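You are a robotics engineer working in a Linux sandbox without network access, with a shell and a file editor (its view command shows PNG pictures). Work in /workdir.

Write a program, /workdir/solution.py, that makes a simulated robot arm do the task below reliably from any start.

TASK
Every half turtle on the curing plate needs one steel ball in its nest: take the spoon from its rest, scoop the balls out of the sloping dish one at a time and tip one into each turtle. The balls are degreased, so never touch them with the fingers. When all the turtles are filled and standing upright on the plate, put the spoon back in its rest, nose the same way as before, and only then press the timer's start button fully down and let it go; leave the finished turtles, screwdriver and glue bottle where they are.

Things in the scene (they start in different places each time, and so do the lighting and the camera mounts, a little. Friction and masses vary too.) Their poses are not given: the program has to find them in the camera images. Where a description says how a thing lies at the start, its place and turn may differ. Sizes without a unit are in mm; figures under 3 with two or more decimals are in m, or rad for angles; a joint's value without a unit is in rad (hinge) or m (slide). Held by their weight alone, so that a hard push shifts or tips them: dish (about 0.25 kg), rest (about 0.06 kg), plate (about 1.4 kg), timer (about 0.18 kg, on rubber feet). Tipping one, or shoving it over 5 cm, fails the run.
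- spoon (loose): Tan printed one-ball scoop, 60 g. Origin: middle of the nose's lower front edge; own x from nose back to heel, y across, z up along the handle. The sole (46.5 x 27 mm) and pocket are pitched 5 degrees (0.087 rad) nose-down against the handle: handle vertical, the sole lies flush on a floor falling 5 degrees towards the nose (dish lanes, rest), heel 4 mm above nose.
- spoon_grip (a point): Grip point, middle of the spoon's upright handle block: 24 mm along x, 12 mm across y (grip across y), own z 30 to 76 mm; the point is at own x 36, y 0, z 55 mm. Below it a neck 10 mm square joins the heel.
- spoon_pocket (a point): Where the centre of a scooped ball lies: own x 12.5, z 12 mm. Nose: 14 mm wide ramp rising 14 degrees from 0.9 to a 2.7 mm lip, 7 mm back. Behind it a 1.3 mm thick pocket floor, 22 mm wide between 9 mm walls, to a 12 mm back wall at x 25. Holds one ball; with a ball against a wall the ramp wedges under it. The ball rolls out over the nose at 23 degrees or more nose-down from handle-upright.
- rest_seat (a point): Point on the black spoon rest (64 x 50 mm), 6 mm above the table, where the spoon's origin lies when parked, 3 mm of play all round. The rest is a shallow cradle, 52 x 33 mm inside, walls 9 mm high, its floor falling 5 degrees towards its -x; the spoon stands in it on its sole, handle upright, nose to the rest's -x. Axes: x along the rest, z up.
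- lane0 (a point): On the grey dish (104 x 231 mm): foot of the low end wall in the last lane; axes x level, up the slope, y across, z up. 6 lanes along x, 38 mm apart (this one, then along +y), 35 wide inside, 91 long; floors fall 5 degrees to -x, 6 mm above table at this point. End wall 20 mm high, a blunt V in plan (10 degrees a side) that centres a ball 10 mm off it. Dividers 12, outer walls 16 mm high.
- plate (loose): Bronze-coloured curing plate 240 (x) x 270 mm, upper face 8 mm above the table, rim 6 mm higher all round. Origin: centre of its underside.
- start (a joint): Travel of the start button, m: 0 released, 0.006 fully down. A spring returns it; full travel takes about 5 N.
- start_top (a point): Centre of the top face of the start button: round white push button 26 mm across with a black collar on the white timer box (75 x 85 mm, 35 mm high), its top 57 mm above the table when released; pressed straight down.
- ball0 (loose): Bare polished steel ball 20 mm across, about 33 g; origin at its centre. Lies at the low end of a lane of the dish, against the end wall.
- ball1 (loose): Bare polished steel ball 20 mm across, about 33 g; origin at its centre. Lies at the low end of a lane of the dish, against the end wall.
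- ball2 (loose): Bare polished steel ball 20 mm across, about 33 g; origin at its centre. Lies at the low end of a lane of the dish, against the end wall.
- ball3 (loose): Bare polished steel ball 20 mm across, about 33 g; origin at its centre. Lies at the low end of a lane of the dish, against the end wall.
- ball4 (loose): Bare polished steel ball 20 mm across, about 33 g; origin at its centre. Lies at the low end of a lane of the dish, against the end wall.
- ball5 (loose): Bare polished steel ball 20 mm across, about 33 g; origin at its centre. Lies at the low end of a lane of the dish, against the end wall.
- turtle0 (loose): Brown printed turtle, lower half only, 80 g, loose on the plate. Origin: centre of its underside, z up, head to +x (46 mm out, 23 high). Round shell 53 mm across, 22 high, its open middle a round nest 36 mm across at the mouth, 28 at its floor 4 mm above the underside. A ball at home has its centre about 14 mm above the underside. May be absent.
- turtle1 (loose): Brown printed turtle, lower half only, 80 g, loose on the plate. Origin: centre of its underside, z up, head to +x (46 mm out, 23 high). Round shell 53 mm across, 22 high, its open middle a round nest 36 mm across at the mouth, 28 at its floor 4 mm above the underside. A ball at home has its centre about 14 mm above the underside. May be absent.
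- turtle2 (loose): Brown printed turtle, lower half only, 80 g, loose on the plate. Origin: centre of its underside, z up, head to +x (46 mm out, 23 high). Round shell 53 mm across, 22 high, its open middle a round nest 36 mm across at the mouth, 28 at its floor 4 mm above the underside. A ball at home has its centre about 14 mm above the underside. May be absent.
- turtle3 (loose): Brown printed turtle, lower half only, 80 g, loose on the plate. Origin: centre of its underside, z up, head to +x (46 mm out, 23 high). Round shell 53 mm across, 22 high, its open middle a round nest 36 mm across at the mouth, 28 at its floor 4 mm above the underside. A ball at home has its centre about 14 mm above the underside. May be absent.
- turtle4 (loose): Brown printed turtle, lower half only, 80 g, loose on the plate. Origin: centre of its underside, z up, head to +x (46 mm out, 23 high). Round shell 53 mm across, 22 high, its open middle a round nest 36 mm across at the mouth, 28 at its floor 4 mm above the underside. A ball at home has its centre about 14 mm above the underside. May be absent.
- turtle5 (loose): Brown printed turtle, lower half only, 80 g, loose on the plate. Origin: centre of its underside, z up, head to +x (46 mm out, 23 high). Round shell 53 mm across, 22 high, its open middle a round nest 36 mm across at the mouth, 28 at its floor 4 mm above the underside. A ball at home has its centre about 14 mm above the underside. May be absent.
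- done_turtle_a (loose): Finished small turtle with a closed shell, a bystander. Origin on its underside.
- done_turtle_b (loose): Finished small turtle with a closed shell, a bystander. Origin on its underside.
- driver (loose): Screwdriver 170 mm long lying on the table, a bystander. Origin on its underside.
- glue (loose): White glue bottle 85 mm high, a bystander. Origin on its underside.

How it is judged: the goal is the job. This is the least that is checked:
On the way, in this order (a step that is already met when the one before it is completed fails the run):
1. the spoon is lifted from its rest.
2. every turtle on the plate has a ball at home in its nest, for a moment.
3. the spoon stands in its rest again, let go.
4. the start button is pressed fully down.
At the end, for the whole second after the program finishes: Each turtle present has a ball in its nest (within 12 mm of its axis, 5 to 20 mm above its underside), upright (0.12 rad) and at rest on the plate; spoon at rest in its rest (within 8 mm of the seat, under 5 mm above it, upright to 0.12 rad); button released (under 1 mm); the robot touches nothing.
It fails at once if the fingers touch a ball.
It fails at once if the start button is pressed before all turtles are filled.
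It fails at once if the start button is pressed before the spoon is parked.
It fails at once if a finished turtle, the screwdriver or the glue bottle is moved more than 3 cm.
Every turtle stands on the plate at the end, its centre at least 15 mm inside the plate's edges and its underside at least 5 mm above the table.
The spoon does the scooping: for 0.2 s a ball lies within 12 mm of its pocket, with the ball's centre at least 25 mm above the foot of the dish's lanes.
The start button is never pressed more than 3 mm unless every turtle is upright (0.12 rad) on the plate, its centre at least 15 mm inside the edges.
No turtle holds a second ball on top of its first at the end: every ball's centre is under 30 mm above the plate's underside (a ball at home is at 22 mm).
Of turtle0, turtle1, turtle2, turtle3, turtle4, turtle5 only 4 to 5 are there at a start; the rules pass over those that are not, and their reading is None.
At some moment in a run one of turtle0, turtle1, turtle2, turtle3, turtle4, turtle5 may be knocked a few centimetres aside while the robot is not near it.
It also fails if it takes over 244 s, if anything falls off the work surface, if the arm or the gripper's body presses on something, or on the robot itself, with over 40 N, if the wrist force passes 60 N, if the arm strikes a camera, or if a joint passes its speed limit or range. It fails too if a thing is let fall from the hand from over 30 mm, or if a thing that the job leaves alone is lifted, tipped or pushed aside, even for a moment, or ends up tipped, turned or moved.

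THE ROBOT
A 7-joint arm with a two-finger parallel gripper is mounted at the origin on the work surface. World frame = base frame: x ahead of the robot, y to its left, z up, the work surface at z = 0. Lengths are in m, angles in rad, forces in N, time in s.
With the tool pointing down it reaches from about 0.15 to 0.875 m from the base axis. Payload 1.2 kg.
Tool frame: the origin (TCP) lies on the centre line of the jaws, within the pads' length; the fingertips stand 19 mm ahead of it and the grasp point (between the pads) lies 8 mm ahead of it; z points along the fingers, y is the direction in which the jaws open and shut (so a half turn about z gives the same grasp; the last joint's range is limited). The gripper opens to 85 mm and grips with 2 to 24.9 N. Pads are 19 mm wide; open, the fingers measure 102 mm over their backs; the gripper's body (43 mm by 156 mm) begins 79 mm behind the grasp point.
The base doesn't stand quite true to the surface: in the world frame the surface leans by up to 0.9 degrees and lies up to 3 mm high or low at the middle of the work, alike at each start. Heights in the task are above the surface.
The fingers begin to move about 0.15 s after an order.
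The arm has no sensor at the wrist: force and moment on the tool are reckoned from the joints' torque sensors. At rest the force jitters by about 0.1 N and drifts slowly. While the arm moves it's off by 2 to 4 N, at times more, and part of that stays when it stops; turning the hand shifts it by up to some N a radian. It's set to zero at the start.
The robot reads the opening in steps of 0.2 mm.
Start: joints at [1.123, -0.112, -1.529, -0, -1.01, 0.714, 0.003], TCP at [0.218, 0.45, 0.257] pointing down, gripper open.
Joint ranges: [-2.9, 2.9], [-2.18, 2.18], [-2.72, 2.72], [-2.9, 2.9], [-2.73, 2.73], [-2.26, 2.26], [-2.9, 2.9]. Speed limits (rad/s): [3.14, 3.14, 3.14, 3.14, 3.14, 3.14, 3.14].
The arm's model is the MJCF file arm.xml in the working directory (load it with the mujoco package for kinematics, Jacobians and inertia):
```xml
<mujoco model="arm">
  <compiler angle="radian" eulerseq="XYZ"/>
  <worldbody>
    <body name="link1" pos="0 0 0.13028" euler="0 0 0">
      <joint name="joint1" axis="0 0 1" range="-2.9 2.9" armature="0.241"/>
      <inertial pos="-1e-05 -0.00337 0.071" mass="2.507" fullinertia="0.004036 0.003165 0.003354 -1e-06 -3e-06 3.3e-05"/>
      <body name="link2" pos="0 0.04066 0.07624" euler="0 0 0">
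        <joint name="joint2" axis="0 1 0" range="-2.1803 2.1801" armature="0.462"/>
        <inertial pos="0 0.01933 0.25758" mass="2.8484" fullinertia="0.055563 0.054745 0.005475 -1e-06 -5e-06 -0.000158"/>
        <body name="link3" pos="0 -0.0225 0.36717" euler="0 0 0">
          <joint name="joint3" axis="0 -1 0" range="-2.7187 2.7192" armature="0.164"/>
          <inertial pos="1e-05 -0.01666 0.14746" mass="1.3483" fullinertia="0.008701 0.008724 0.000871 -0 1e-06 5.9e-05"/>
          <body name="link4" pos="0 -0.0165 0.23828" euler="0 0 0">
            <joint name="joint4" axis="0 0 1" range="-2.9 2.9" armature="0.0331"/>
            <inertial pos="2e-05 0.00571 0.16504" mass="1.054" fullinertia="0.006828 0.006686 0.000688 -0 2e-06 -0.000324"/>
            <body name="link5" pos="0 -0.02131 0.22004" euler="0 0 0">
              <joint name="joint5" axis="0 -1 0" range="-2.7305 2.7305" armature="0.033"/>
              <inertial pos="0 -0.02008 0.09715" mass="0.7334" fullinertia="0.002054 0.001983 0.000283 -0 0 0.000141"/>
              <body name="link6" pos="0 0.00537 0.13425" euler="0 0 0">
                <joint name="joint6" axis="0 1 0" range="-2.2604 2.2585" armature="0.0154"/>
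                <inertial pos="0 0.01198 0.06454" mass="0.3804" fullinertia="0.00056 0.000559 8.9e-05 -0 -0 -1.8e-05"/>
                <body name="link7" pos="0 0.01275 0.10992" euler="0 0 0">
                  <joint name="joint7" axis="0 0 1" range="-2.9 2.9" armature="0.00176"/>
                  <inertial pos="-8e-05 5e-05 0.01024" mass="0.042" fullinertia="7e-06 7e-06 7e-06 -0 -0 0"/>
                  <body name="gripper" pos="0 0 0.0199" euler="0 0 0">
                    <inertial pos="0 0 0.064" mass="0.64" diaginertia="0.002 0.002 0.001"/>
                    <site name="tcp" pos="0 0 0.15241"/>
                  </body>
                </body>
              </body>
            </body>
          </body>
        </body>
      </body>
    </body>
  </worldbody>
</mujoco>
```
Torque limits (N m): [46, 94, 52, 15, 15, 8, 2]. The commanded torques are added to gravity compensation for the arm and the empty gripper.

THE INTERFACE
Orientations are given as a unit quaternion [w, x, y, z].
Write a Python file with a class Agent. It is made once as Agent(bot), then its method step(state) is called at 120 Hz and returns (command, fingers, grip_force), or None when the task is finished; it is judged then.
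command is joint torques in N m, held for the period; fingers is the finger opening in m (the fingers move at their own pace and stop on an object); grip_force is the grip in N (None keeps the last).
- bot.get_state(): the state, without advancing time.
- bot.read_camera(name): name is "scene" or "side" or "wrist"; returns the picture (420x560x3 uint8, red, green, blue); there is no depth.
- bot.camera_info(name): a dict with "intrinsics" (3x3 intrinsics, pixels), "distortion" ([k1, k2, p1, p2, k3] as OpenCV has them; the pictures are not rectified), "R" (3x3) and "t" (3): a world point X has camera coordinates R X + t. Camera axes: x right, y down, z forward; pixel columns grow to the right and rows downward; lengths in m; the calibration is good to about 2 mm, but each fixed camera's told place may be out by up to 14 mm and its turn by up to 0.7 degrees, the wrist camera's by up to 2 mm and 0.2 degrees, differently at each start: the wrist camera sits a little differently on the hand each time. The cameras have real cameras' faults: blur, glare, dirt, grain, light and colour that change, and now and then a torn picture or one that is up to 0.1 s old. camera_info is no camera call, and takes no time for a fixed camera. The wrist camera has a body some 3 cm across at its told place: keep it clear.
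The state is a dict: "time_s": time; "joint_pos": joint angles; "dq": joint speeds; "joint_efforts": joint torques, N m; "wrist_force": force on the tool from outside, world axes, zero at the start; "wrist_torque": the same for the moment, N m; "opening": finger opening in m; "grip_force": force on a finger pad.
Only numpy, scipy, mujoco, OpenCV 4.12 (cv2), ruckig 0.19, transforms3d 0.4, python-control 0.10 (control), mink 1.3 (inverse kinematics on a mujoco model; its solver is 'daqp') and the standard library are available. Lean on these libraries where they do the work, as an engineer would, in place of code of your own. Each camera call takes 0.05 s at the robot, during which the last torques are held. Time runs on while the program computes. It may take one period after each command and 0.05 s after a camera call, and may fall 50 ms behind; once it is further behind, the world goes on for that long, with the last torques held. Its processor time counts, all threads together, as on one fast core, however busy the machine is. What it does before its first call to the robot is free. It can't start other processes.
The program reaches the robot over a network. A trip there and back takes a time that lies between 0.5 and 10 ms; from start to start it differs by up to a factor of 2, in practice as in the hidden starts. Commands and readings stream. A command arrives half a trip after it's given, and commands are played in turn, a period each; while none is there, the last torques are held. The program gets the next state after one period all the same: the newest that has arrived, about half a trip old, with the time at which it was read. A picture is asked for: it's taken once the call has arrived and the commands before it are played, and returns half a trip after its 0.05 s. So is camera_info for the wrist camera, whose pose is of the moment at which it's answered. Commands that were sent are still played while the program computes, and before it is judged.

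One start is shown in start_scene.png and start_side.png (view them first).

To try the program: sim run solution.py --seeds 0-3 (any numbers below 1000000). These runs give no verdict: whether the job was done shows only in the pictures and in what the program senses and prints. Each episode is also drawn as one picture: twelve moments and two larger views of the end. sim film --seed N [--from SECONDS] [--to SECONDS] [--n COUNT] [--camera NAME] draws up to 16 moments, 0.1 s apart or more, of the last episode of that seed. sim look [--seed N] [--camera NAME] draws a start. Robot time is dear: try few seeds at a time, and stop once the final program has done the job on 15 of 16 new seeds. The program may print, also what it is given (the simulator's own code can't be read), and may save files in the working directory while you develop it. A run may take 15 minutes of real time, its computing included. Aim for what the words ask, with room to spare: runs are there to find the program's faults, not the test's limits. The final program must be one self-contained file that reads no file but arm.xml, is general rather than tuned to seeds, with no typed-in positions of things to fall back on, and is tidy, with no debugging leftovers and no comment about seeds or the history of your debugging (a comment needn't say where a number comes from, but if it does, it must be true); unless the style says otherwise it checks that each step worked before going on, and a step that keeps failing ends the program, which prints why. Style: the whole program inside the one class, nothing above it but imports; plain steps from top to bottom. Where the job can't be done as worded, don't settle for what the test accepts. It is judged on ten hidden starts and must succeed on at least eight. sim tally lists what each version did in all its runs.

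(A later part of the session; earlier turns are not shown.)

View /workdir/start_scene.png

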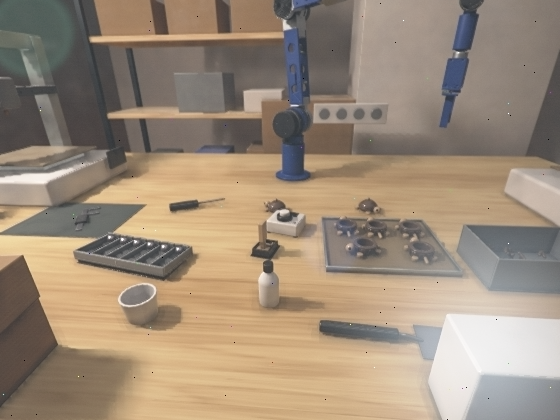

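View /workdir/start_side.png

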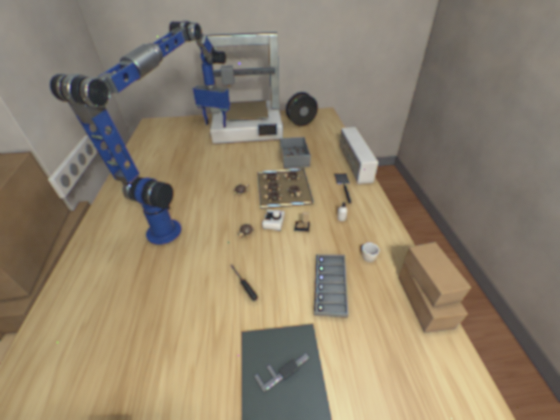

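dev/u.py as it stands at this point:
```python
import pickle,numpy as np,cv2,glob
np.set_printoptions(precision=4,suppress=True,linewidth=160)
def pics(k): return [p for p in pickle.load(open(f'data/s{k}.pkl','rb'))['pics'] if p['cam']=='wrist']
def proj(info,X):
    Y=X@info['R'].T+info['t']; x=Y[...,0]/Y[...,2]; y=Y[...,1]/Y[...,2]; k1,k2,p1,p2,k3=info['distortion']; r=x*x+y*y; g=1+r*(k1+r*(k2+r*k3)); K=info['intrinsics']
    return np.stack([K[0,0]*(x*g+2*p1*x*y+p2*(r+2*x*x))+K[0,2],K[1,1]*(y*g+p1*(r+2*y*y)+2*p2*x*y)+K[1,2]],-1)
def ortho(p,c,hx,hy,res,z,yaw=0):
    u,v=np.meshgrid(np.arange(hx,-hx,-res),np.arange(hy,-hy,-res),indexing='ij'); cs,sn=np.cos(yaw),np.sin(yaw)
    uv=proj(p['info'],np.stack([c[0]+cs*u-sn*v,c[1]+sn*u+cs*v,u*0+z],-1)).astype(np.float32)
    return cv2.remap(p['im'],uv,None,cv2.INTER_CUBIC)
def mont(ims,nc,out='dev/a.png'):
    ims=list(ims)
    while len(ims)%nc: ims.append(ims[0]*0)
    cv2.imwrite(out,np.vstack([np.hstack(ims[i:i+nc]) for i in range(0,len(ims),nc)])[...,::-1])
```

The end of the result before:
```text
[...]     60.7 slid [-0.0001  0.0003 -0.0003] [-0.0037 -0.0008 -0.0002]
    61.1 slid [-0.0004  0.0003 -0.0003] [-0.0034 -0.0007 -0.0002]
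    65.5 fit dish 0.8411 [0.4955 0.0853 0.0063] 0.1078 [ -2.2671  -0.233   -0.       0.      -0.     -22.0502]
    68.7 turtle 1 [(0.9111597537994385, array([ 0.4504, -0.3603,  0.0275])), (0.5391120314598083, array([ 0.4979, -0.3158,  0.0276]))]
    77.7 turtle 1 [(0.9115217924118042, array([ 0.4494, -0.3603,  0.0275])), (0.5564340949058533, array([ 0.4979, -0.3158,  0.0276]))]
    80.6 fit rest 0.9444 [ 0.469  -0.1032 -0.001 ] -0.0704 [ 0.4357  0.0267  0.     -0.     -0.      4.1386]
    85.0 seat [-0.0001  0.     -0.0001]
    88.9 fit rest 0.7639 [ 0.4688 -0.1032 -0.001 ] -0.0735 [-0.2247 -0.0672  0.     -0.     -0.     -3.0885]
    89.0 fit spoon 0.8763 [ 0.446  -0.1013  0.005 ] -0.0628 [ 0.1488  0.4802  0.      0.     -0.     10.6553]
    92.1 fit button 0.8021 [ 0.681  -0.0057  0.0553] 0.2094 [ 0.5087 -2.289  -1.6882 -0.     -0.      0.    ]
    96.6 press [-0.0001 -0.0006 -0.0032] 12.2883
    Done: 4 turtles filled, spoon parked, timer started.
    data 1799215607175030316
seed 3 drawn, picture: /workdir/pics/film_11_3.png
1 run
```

```bash
cd /workdir; export PYTHONPATH=dev:$PYTHONPATH; cat >> dev/u.py <<'E'
def br(im):
    x=cv2.GaussianBlur(im.astype(np.float32),(0,0),.5); return np.clip(170*((x+.5)/np.percentile(x.mean(2),70))**.7,0,255).astype(np.uint8)
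def load(k): return pickle.load(open(f'data/sr{k}.pkl','rb'))
E
cat > dev/t4.py <<'E'
from u import *; import sys, matplotlib.pyplot as plt
from scipy.spatial.transform import Rotation
D=load(sys.argv[1]); L=D['log']; ts=[t for t,a in D['notes'] if a[0]=='floor'][:3]
f,a=plt.subplots(4,len(ts),figsize=(20,12),squeeze=False)
for j,t in enumerate(ts):
    p,R=[q for q in D['pics'] if q['t']>t][0]['things']['dish']; k=(L[:,0]>t-1.5)&(L[:,0]<t+5); T=L[k,0]
    for X in (L[k,1:4],L[k,6:9]):
        Y=(X-p)@R*1e3; a[0,j].plot(T,Y[:,0]); a[1,j].plot(T,(Y[:,1]+19)%38-19); a[2,j].plot(T,Y[:,2]-Y[:,0]*.0872)
    a[2,j].set_ylim(-3,4); a[3,j].plot(T,cv2.blur(L[k,9:12]@R,(1,12)))
for x in a.ravel(): x.grid()
plt.tight_layout(); plt.savefig('dev/b.png',dpi=80)
E
python dev/t4.py 3; python -c "
from u import *
P=load(3)['pics']; mont([br(p['im']) for p in P[8:20]],4)"
```

View /workdir/dev/a.png

View /workdir/dev/b.png

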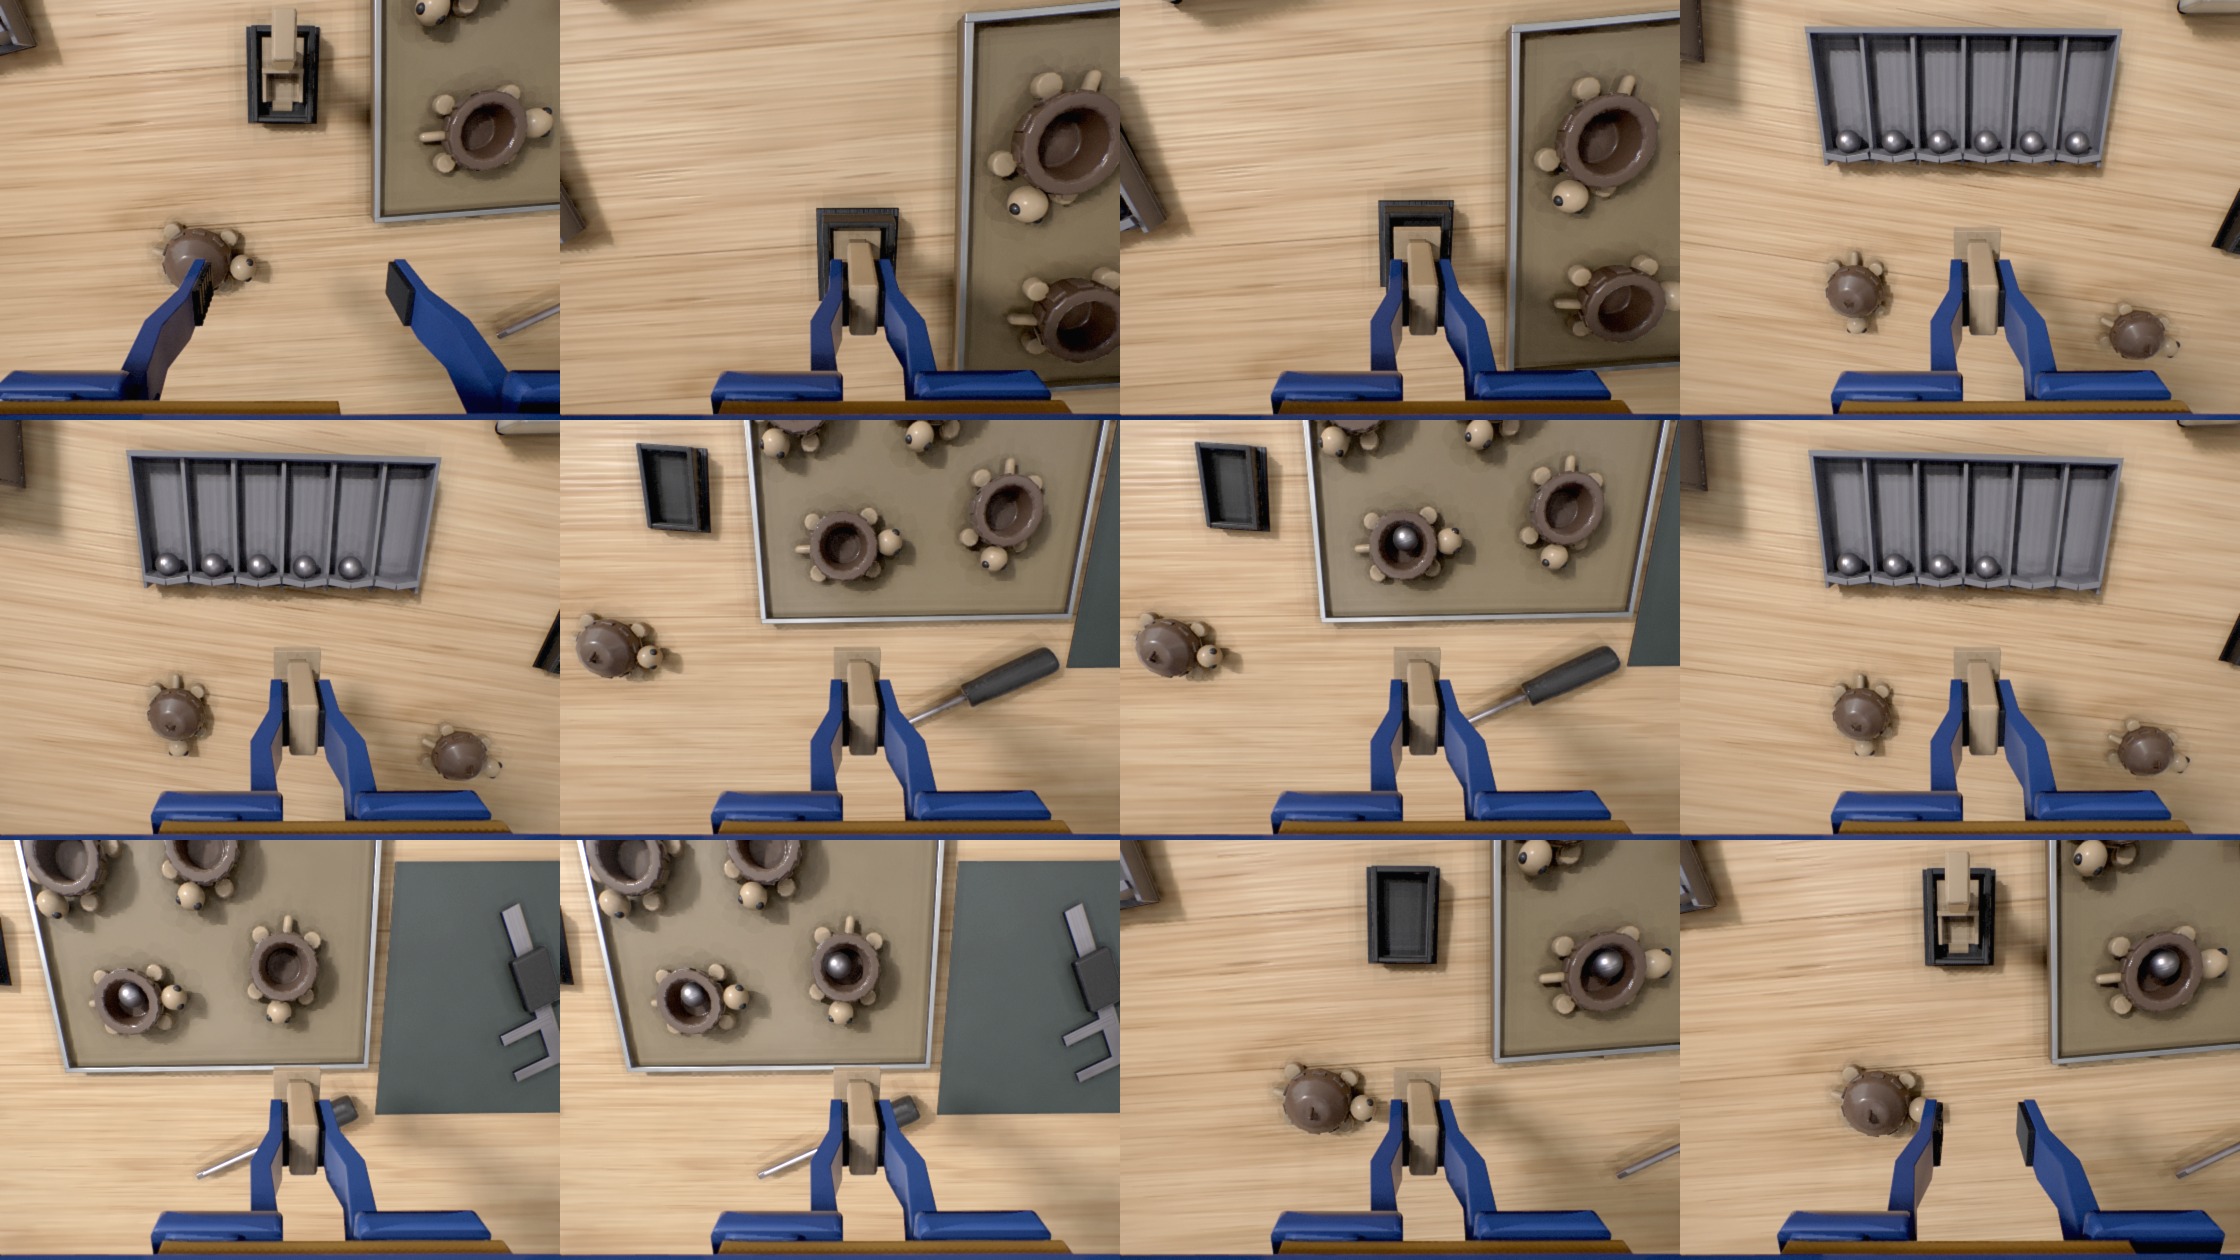

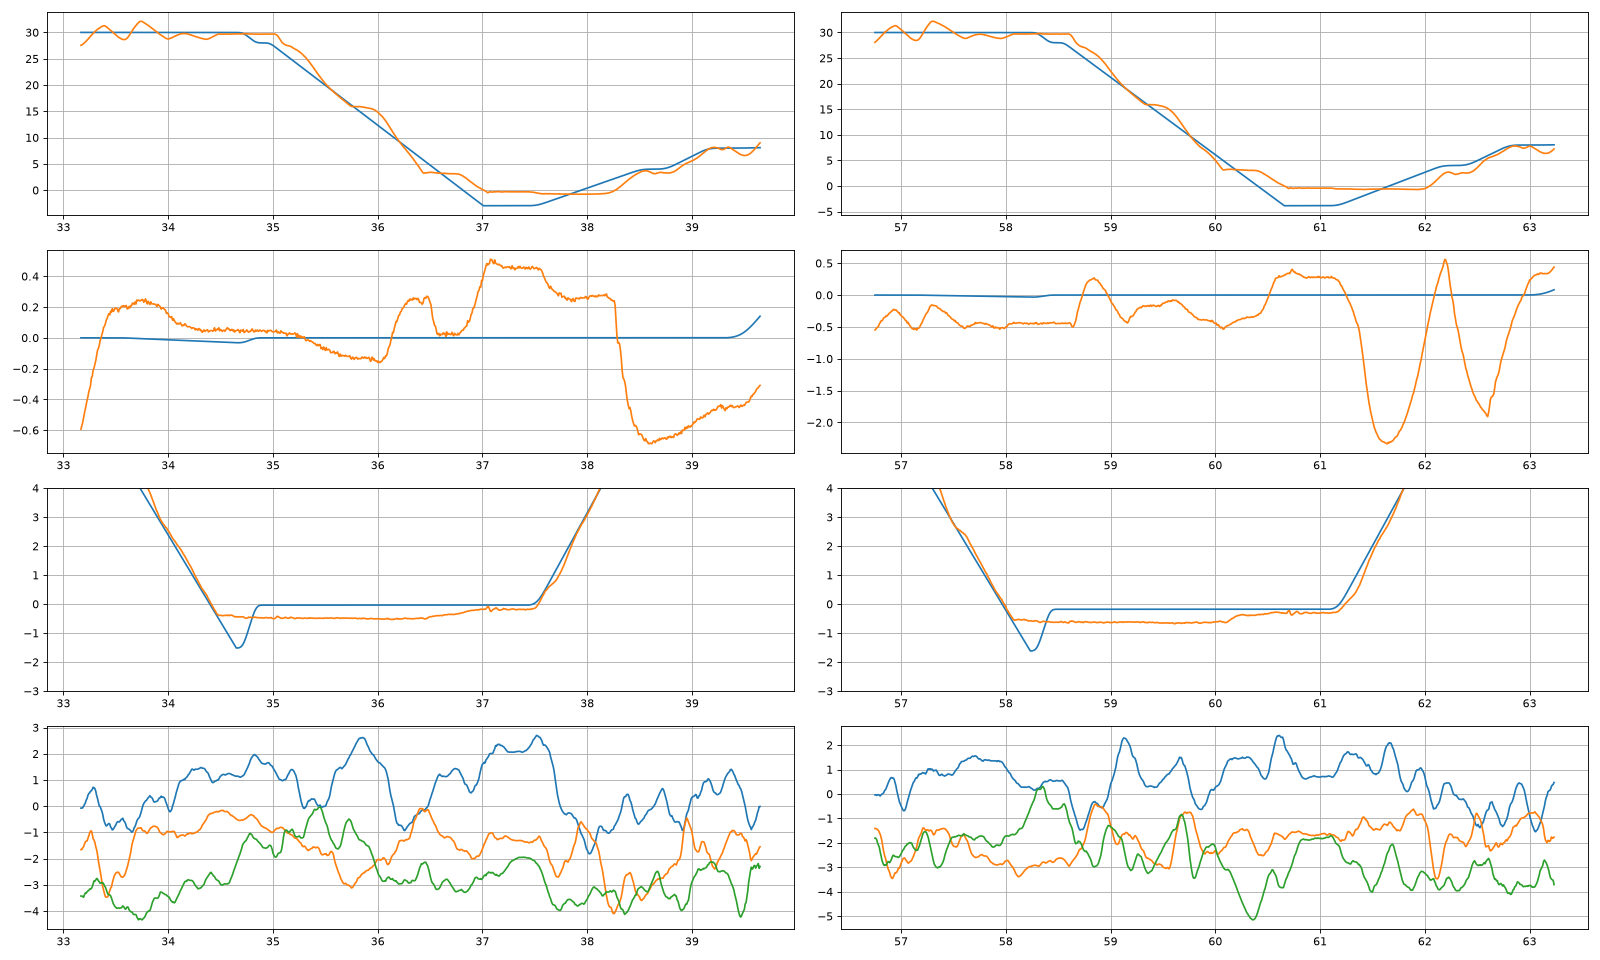

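```bash
cd /workdir; export PYTHONPATH=dev:$PYTHONPATH; cat > dev/t5.py <<'E'
from u import *; import sys, matplotlib.pyplot as plt
f,a=plt.subplots(2,len(sys.argv)-1,figsize=(16,9),squeeze=False)
for j,s in enumerate(sys.argv[1:]):
    D=load(s); L=D['log']; t=[t for t,x in D['notes'] if x[0]=='press'][0]; k=(L[:,0]>t-3.5)&(L[:,0]<t+.6)
    a[0,j].plot(L[k,0],L[k,3]*1e3-19,L[k,0],L[k,8]*1e3-19); a[1,j].plot(L[k,0],L[k,9:12]); a[0,j].set_ylim(38,66)
for x in a.ravel(): x.grid()
plt.tight_layout(); plt.savefig('dev/b.png',dpi=80)
E
python dev/t5.py 3; sim film --seed 3 --from 94.5 --to 97 --n 4 --camera wrist
```

View /workdir/dev/b.png

```text
picture: /workdir/pics/part_0_3.png
```

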